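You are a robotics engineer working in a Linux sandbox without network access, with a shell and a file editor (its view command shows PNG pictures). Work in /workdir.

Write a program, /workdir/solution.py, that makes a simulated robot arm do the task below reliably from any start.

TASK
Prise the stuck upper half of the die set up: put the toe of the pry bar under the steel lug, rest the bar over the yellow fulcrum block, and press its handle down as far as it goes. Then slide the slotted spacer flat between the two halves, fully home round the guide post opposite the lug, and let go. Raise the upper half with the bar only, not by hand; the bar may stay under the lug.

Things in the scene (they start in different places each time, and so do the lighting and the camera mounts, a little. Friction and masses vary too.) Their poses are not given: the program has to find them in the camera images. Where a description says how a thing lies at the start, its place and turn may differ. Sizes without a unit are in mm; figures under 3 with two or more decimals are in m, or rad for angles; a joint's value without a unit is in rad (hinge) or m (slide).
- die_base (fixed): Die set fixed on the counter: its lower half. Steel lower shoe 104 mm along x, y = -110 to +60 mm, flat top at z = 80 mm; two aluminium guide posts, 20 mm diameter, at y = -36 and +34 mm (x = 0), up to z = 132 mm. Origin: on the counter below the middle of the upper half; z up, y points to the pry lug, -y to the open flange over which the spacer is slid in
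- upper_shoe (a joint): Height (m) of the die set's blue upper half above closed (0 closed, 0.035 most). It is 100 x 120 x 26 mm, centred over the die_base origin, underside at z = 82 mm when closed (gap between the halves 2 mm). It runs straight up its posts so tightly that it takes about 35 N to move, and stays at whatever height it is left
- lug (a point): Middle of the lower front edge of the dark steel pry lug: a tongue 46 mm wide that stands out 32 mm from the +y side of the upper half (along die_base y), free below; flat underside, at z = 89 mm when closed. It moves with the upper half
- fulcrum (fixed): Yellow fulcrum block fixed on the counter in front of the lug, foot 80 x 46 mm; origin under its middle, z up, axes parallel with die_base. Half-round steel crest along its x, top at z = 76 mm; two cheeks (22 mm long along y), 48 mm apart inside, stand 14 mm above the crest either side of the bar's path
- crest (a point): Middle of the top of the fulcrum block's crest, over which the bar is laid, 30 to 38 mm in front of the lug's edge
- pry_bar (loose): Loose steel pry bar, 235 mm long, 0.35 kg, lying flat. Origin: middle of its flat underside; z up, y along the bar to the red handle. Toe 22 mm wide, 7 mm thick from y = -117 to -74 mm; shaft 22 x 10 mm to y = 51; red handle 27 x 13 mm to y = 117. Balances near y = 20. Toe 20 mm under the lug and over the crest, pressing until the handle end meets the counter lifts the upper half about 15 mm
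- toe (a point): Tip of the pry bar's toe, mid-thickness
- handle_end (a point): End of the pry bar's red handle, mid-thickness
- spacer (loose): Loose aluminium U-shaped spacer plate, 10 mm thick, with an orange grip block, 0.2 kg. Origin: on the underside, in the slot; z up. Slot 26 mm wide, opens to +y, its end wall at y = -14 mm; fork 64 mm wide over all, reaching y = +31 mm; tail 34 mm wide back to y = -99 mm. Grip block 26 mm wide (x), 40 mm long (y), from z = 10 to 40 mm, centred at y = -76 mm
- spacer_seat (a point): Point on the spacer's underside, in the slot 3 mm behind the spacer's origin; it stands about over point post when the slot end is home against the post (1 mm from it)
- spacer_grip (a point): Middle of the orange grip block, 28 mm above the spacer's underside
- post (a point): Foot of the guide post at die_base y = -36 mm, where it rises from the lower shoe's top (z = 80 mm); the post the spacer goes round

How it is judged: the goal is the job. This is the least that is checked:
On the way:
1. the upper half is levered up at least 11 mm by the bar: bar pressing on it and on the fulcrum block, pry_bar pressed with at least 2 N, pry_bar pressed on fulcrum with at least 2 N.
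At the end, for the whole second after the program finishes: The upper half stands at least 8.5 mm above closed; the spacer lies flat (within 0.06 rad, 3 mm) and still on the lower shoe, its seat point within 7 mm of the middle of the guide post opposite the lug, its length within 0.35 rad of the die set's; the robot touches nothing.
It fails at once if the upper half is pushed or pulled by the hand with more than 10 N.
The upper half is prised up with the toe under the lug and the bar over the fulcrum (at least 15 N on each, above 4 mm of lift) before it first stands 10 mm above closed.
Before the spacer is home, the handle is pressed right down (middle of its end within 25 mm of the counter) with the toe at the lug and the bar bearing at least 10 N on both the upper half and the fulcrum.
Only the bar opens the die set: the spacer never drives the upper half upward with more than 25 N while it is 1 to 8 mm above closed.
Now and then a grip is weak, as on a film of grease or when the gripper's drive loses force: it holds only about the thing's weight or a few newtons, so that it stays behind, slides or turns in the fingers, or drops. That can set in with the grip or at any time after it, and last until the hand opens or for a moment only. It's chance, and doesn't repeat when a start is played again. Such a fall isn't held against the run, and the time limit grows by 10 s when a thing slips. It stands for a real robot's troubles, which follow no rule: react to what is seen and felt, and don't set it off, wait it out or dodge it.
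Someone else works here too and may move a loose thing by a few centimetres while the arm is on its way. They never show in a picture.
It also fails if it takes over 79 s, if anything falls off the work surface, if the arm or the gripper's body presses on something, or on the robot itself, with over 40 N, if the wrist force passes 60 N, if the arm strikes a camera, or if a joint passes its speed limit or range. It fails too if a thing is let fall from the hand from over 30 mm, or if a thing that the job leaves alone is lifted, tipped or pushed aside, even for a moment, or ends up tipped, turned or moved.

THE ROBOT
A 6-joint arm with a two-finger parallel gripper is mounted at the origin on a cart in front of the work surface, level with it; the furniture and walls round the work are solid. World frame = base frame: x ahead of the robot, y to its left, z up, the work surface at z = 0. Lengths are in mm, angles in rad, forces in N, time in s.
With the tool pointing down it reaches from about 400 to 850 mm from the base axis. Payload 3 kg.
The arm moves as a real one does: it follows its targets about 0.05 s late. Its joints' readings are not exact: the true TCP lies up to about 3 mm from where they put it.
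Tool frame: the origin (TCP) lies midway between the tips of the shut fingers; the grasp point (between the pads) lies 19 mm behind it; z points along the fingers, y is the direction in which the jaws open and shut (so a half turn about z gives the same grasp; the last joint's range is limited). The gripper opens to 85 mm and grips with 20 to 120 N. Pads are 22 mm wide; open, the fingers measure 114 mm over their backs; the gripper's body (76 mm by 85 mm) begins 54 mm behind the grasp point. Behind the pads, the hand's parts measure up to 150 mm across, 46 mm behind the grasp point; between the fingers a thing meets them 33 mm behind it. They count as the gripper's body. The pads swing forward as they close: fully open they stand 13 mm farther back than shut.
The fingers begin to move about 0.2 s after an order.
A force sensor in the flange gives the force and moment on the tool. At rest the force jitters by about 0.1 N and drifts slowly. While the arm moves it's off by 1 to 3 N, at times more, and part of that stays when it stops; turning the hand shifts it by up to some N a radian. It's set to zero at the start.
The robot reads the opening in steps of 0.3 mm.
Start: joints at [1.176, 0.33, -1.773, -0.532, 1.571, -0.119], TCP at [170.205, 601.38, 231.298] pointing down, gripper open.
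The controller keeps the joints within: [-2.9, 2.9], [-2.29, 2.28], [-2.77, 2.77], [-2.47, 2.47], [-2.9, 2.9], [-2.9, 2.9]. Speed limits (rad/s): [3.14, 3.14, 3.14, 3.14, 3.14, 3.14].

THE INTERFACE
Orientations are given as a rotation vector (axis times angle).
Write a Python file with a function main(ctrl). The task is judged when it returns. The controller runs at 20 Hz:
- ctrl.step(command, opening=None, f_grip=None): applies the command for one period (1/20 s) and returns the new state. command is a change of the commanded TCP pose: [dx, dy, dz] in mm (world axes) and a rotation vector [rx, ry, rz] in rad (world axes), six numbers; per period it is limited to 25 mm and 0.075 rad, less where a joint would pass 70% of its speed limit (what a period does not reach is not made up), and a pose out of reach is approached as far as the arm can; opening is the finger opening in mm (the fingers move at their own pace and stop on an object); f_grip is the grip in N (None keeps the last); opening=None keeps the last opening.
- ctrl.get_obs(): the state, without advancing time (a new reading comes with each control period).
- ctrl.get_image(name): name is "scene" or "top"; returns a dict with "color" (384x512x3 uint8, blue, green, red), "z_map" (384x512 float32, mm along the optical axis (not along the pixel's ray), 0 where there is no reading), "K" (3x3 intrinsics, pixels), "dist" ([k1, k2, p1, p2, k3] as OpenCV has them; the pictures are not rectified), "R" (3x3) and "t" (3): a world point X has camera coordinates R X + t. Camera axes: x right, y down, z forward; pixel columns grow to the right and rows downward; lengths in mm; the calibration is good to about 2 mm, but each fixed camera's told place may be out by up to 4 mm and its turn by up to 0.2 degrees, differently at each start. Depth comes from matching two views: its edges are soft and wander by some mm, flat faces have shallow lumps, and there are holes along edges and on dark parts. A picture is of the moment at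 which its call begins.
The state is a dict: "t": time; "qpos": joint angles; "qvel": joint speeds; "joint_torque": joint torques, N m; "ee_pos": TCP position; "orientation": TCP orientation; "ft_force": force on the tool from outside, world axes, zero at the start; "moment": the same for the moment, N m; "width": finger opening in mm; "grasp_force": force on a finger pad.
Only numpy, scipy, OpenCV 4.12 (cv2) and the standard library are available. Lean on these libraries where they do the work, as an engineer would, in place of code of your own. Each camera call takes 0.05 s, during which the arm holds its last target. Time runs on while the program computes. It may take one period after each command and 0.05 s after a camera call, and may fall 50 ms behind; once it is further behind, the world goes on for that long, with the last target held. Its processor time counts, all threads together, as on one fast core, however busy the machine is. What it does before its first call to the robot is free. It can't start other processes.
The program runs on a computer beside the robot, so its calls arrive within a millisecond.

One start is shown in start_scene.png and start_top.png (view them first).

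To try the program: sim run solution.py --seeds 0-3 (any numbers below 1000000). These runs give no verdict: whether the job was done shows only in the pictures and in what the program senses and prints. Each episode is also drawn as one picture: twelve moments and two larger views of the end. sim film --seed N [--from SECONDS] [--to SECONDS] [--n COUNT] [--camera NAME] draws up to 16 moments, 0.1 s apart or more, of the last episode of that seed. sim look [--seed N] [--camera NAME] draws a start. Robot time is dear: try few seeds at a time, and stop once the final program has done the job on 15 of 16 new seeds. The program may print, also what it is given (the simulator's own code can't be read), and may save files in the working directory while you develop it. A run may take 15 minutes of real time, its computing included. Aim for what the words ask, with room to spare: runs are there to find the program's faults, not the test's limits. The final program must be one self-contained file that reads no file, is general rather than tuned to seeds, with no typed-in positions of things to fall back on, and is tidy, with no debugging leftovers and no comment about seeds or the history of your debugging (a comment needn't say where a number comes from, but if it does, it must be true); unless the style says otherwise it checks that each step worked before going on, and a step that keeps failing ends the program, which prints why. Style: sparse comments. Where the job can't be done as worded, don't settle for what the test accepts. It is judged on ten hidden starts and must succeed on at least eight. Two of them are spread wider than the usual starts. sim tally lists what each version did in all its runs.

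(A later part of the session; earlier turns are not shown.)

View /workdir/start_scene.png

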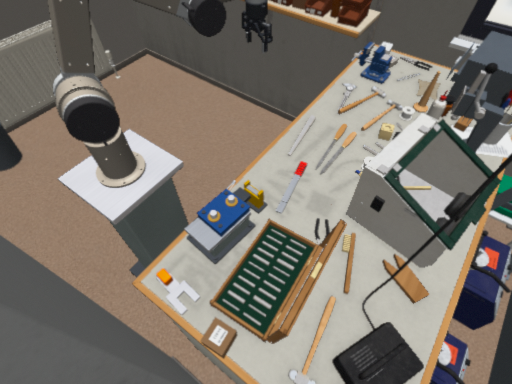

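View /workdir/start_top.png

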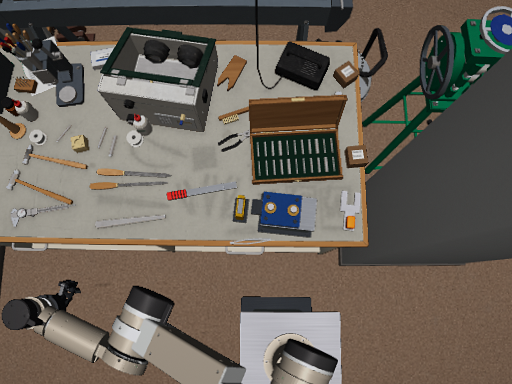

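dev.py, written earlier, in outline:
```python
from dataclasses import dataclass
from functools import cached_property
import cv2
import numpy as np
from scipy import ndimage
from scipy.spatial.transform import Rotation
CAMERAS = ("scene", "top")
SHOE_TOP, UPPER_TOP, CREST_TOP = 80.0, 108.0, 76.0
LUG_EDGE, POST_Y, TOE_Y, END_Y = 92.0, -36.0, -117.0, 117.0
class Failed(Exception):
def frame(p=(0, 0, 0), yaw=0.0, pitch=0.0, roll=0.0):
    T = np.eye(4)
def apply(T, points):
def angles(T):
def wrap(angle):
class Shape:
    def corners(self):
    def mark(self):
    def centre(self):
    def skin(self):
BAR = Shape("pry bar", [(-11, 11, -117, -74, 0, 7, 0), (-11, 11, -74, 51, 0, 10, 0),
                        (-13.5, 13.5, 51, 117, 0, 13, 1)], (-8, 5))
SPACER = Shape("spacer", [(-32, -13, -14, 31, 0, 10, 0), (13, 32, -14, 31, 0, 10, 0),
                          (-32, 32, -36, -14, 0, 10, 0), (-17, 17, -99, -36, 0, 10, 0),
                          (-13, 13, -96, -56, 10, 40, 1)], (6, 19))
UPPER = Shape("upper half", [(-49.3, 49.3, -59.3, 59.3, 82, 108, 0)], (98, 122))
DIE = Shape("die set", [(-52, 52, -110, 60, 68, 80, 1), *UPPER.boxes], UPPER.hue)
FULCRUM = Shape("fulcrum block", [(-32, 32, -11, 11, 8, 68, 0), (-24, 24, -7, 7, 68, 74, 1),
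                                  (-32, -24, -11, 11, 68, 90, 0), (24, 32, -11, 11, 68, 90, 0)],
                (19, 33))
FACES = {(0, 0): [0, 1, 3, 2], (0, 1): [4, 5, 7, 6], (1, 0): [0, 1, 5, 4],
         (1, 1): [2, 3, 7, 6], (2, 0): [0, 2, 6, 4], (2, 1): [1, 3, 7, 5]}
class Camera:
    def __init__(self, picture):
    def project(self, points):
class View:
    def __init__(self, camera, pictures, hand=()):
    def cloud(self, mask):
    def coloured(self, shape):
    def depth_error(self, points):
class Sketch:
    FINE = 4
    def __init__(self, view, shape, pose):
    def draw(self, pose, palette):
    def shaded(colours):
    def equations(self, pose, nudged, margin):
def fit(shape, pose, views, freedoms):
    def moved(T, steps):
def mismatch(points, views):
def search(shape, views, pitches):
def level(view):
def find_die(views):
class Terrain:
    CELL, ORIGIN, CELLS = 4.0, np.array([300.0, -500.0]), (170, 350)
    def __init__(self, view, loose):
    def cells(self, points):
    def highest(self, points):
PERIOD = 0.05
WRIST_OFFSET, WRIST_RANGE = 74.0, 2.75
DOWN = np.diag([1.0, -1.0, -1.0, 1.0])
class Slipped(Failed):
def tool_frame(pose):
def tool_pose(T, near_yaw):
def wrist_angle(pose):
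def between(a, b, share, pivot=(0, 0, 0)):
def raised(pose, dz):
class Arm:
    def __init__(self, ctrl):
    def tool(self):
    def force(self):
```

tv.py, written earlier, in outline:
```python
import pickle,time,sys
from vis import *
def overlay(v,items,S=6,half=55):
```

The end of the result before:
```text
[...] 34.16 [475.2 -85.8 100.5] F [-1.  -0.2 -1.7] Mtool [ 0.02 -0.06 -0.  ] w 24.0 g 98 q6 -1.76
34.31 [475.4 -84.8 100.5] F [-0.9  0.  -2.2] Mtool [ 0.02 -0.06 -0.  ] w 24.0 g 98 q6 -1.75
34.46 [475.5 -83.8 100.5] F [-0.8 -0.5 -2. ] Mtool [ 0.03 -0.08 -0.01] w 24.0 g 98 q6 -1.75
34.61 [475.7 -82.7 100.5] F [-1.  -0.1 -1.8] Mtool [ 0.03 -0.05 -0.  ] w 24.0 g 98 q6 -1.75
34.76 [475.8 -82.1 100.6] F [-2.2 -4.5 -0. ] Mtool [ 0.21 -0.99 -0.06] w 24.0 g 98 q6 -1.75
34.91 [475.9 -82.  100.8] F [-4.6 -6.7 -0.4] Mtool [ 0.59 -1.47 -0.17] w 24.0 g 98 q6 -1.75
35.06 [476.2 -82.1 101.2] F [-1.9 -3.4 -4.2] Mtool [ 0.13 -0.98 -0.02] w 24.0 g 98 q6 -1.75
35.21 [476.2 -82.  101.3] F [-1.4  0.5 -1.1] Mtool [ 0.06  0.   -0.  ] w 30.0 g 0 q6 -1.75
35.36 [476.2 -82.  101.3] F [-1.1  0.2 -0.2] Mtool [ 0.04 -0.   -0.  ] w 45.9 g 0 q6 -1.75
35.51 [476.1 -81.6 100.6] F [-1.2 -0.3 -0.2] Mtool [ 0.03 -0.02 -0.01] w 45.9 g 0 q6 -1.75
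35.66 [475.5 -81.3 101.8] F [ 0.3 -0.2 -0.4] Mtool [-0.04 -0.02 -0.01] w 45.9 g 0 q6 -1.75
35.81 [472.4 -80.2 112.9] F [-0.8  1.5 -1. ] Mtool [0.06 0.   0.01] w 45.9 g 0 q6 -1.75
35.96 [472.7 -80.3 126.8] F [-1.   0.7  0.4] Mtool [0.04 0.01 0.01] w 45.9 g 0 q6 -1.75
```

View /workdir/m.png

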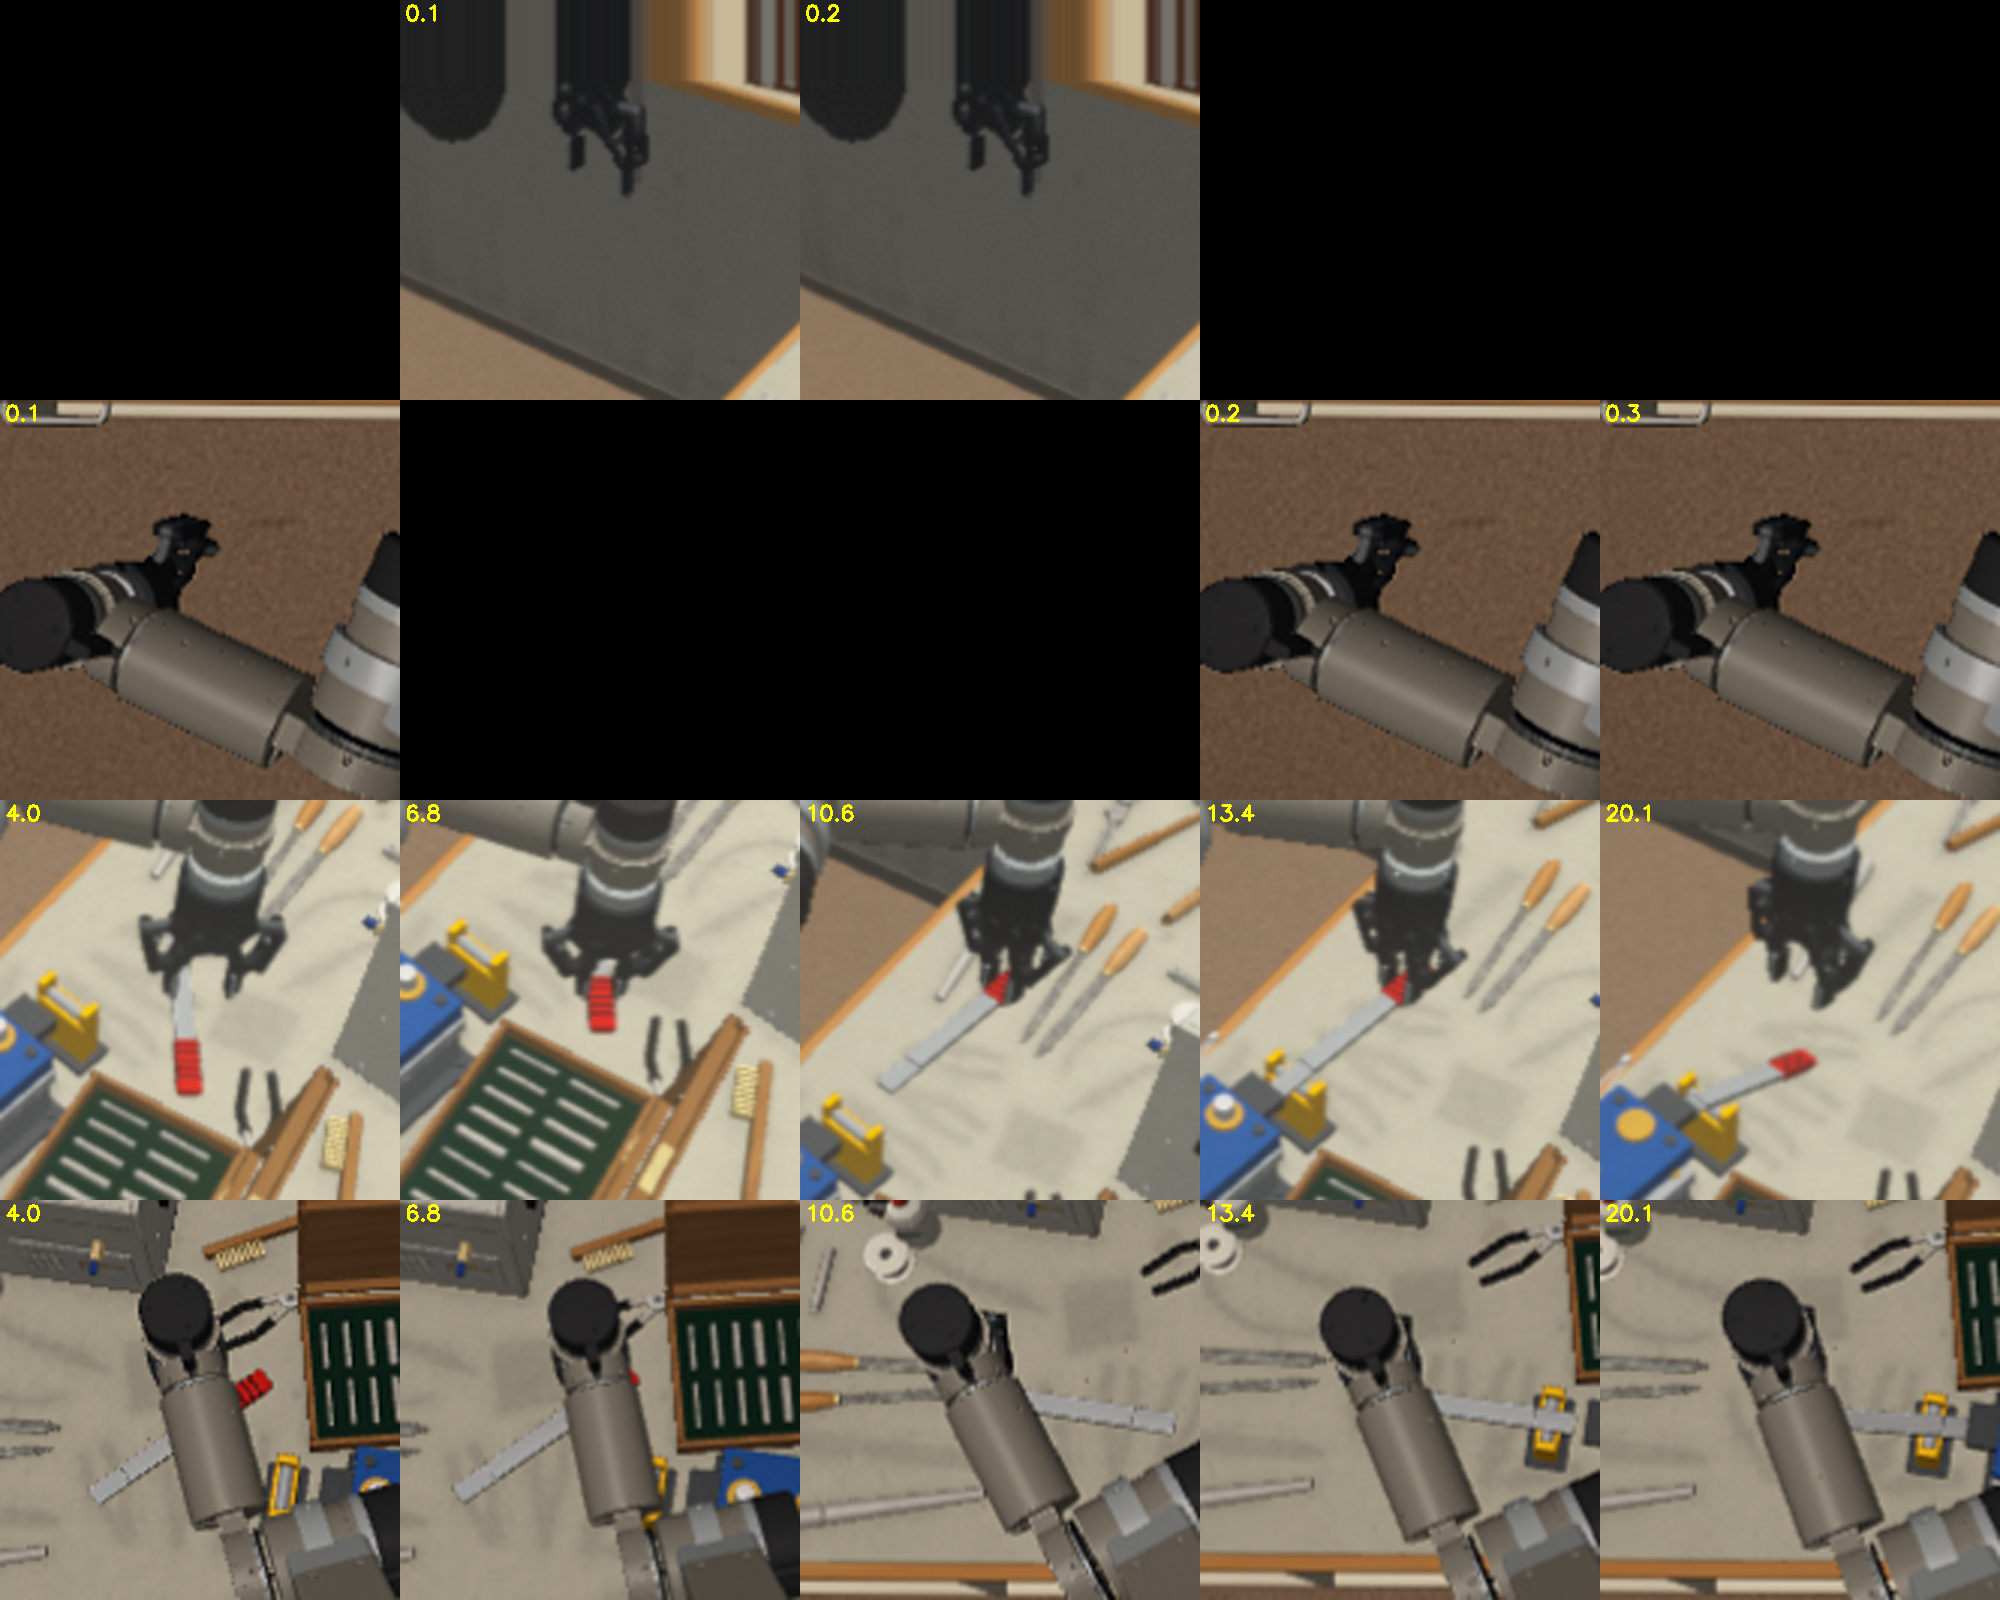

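```bash
cd /workdir; cat > off.py <<'E'
import sys,pickle,importlib
from dev import *
from tv import ps
import dev
np.set_printoptions(precision=1,suppress=True,linewidth=200)
def overlay(v,items,S=6,half=40):
    c=v.camera.project(apply(items[0][1],items[0][0].centre))[0].astype(int)
    col=v.colour.copy();col[v.hidden]=col[v.hidden]*.6+(60,0,60)
    im=cv2.resize(cv2.getRectSubPix(col.astype('u1'),(2*half+1,2*half+1),tuple(map(float,c))),None,fx=S,fy=S,interpolation=cv2.INTER_CUBIC)
    for sh,T in items:
        sk=Sketch(v,sh,T);px=(v.camera.project(apply(T,sh.corners))[0]-c+half+.5)*S-.5
        for b,f,_ in sk.faces: cv2.polylines(im,[np.rint(px[b,f]).astype('i4')],True,(0,255,0),1)
    return im
class Replay:
    def __init__(s,n):
        s.L=pickle.load(open(f'data/r{n}.pkl','rb'));s.I=list(s.L['i']);s.k=0;s.st=s.I[0][1]
    def get_obs(s): return s.st
    def get_image(s,n):
        while s.I[s.k][0]!=n: s.k+=1
        s.k+=1;return s.I[s.k-1][2]
    def at(s,job,t):
        s.k=next(i for i,x in enumerate(s.I) if x[1]['t']>=t-.06);s.st=job.arm.state=s.I[s.k][1]
E
cat > o1.py <<'E'
from off import *
r=Replay(916375691);j=Job(r);j.lift=18.5;out=[]
for t,y in((29.7,-108),(31.1,-107),(36.6,-32)):
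    r.at(j,t);vs=j.look(cover=j.upper_box())
    p=fit(SPACER,j.die@frame((0,y,80 if t>30 else 89)),vs,'xyw');print(ps(j.to_die@p),mismatch(apply(p,SPACER.skin),vs),[[len(q) for q in v.coloured(SPACER)] for v in vs])
    out.append(np.vstack([overlay(v,[(SPACER,p)],7) for v in vs]))
cv2.imwrite('m.png',np.hstack(out))
E
python3 o1.py; for s in $(seq 10 33); do sim look --seed $s --camera top >/dev/null; done; python3 -c "
import cv2,numpy as np
a=[cv2.resize(cv2.imread(f'pics/look_{i}.png')[120:260,130:390],None,fx=2,fy=2,interpolation=cv2.INTER_CUBIC) for i in range(10,34)]
for i,x in enumerate(a): cv2.putText(x,str(i+10),(5,270),0,.8,(0,255,255),2)
cv2.imwrite('m2.png',np.vstack([np.hstack(a[i:i+4]) for i in range(0,24,4)]))"
```

View /workdir/m.png

View /workdir/m2.png

```text
  0.1 s  DBG locate pry bar [ 578.4  264.2   -1.3 -142.3    0.     0. ] [ 582.1  267.2    0.  -144.6    0.     0. ] 2.0
  0.1 s  DBG locate spacer [ 486.3 -181.1   -1.1  -90.7    0.     0. ] [ 482.5 -182.     0.   -93.     0.     0. ] 1.5
[   0.6 -107.7   89.    -1.6    0.     0. ] 2.9434728209504426 [[42], [22]]
[  -0.2 -107.3   80.    -1.1    0.     0. ] 2.399014792748325 [[41], [22]]
[  0.7 -33.4  80.   -0.8   0.    0. ] 3.389161690483332 [[124], []]
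[ WARN:0@0.186] global loadsave.cpp:275 findDecoder imread_('pics/look_31.png'): can't open/read file: check file path/integrity
Traceback (most recent call last):
  File "<string>", line 3, in <module>
    a=[cv2.resize(cv2.imread(f'pics/look_{i}.png')[120:260,130:390],None,fx=2,fy=2,interpolation=cv2.INTER_CUBIC) for i in range(10,34)]
                  ~~~~~~~~~~~~~~~~~~~~~~~~~~~~~~~~^^^^^^^^^^^^^^^^^
TypeError: 'NoneType' object is not subscriptable
```

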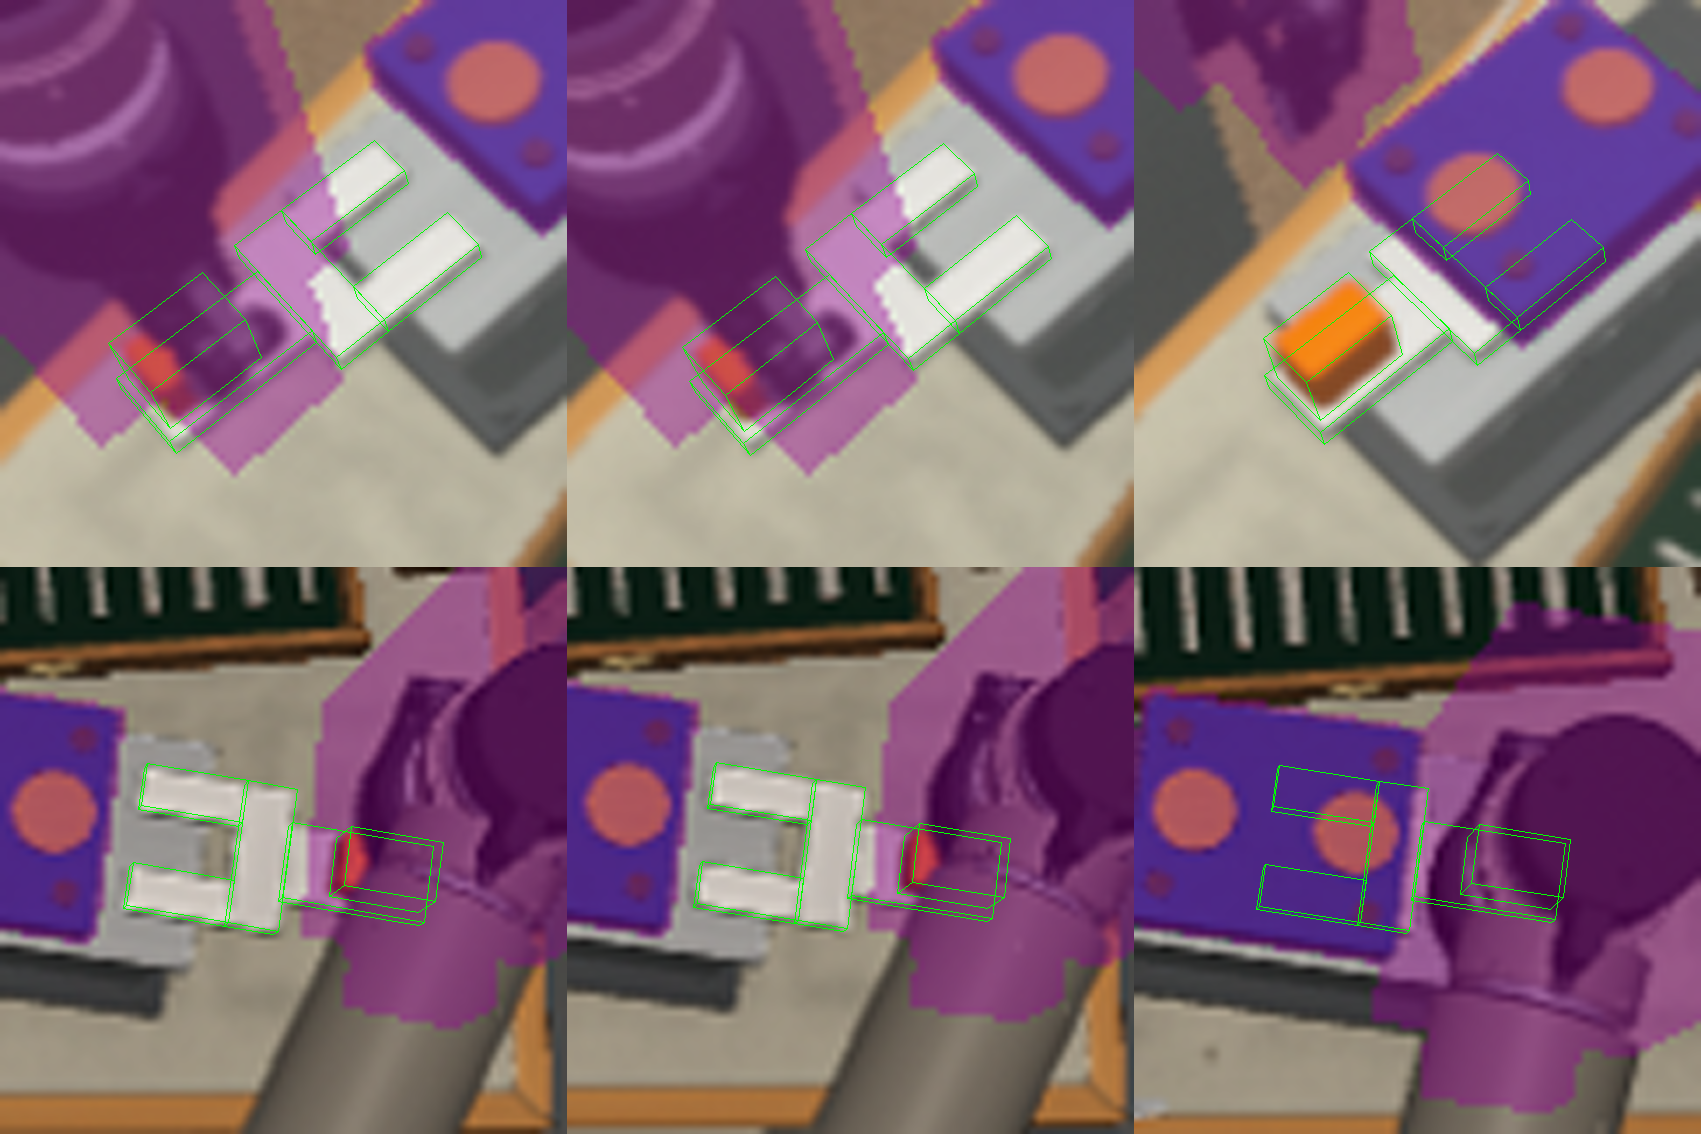

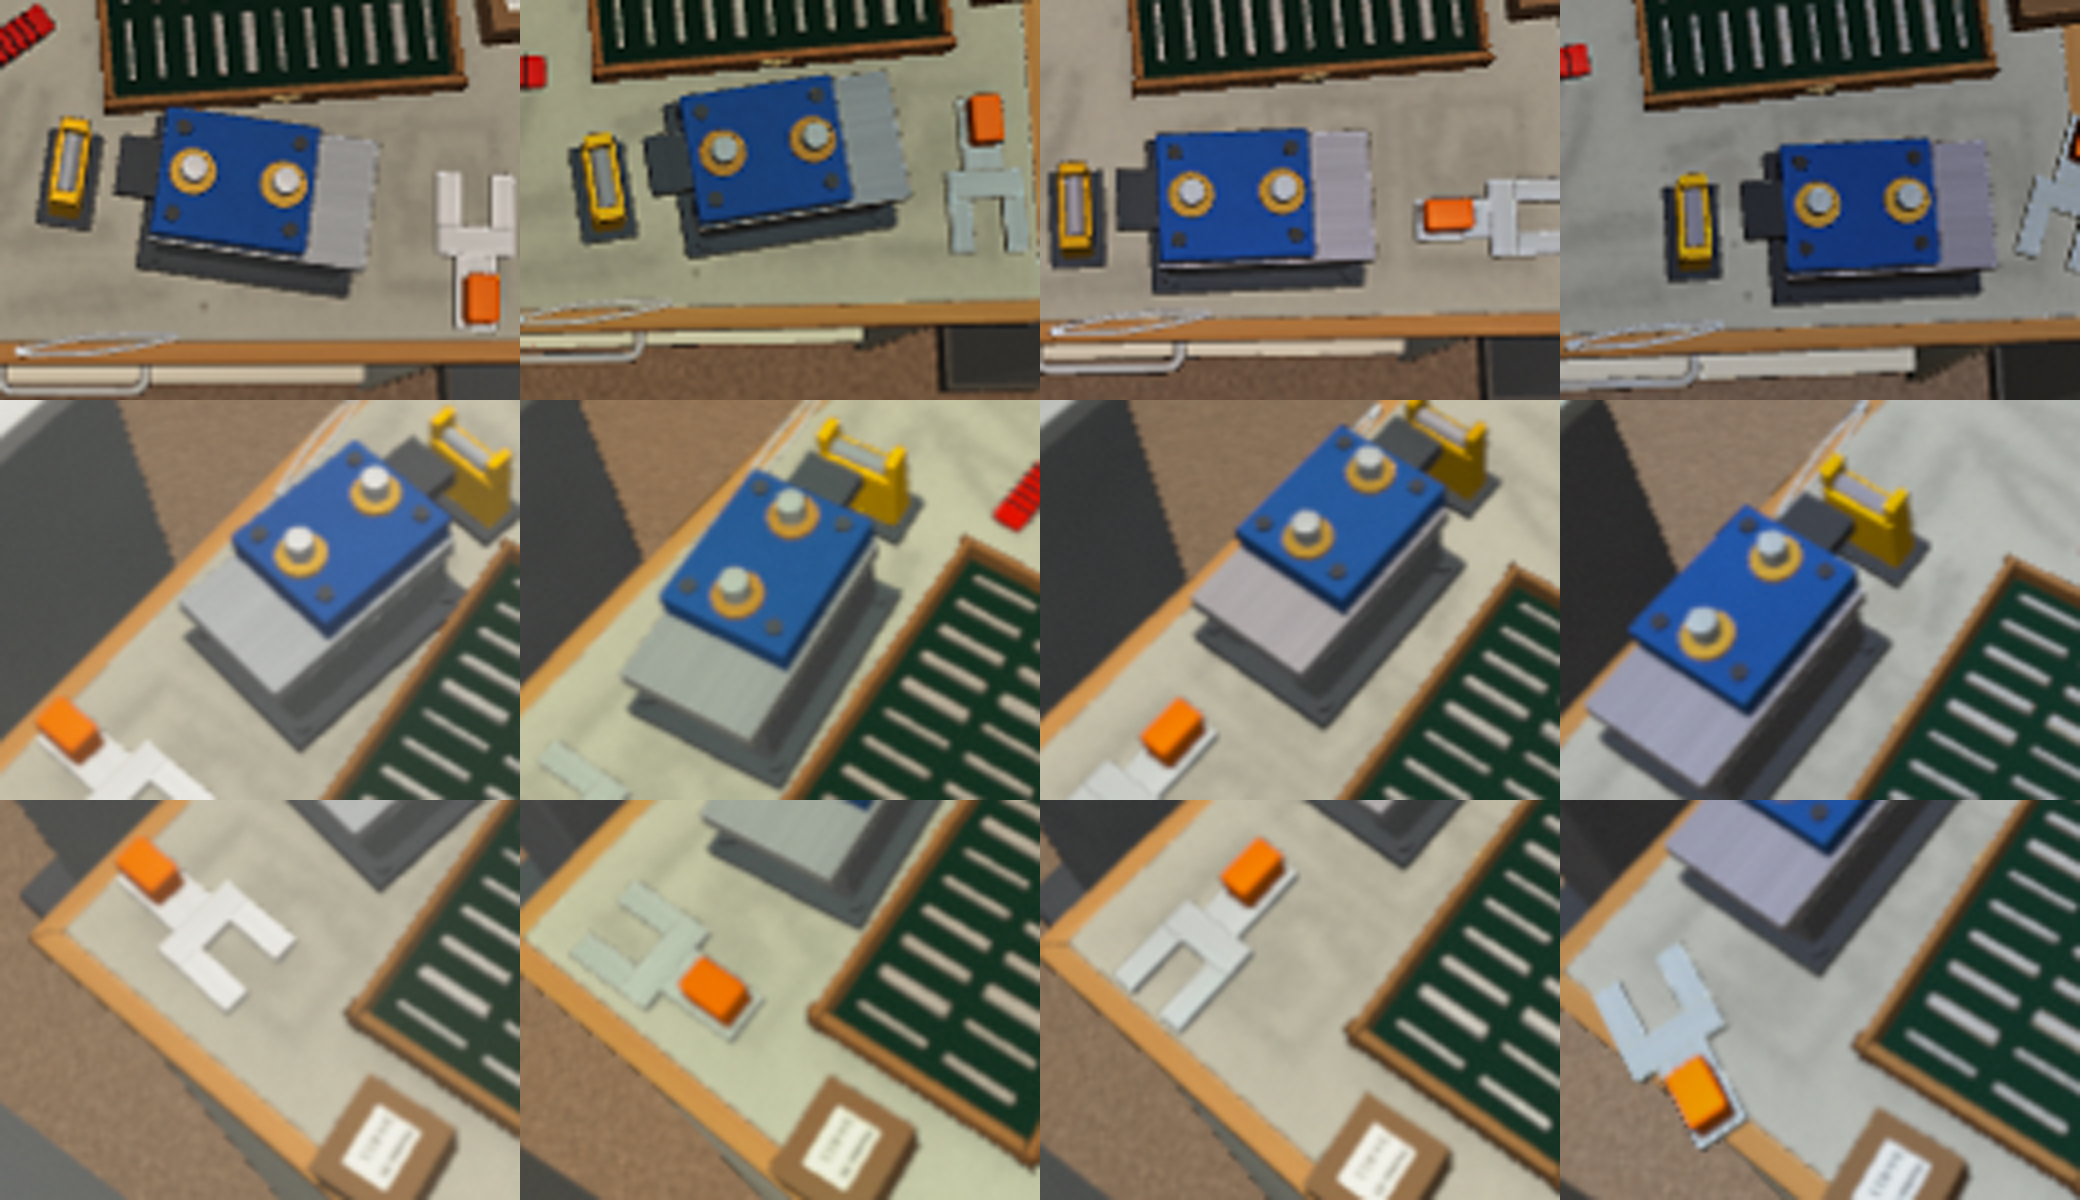

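```bash
cd /workdir; ls pics; sim look --seed 31 --camera top; python3 -c "
import cv2,numpy as np,glob
f=sorted(glob.glob('pics/look_*.png'))
a=[cv2.resize(cv2.imread(i)[120:260,130:390],None,fx=2,fy=2,interpolation=cv2.INTER_CUBIC) for i in f]
for i,x in zip(f,a): cv2.putText(x,i[10:-4],(5,270),0,.8,(0,255,255),2)
a=(a+[a[0]*0]*4)[:(len(a)+3)//4*4]
cv2.imwrite('m2.png',np.vstack([np.hstack(a[i:i+4]) for i in range(0,len(a),4)]))"
```

View /workdir/m2.png

```text
film_10_0.png
film_9_0.png
look_1.png
look_10.png
look_11.png
look_12.png
look_13.png
look_14.png
look_15.png
look_16.png
look_17.png
look_18.png
look_19.png
look_2.png
look_20.png
look_21.png
look_22.png
look_23.png
look_24.png
look_25.png
look_26.png
look_27.png
look_28.png
look_29.png
look_3.png
look_30.png
look_4.png
look_5.png
look_6.png
look_7.png
look_8.png
look_9.png
picture: /workdir/pics/look_31.png
```

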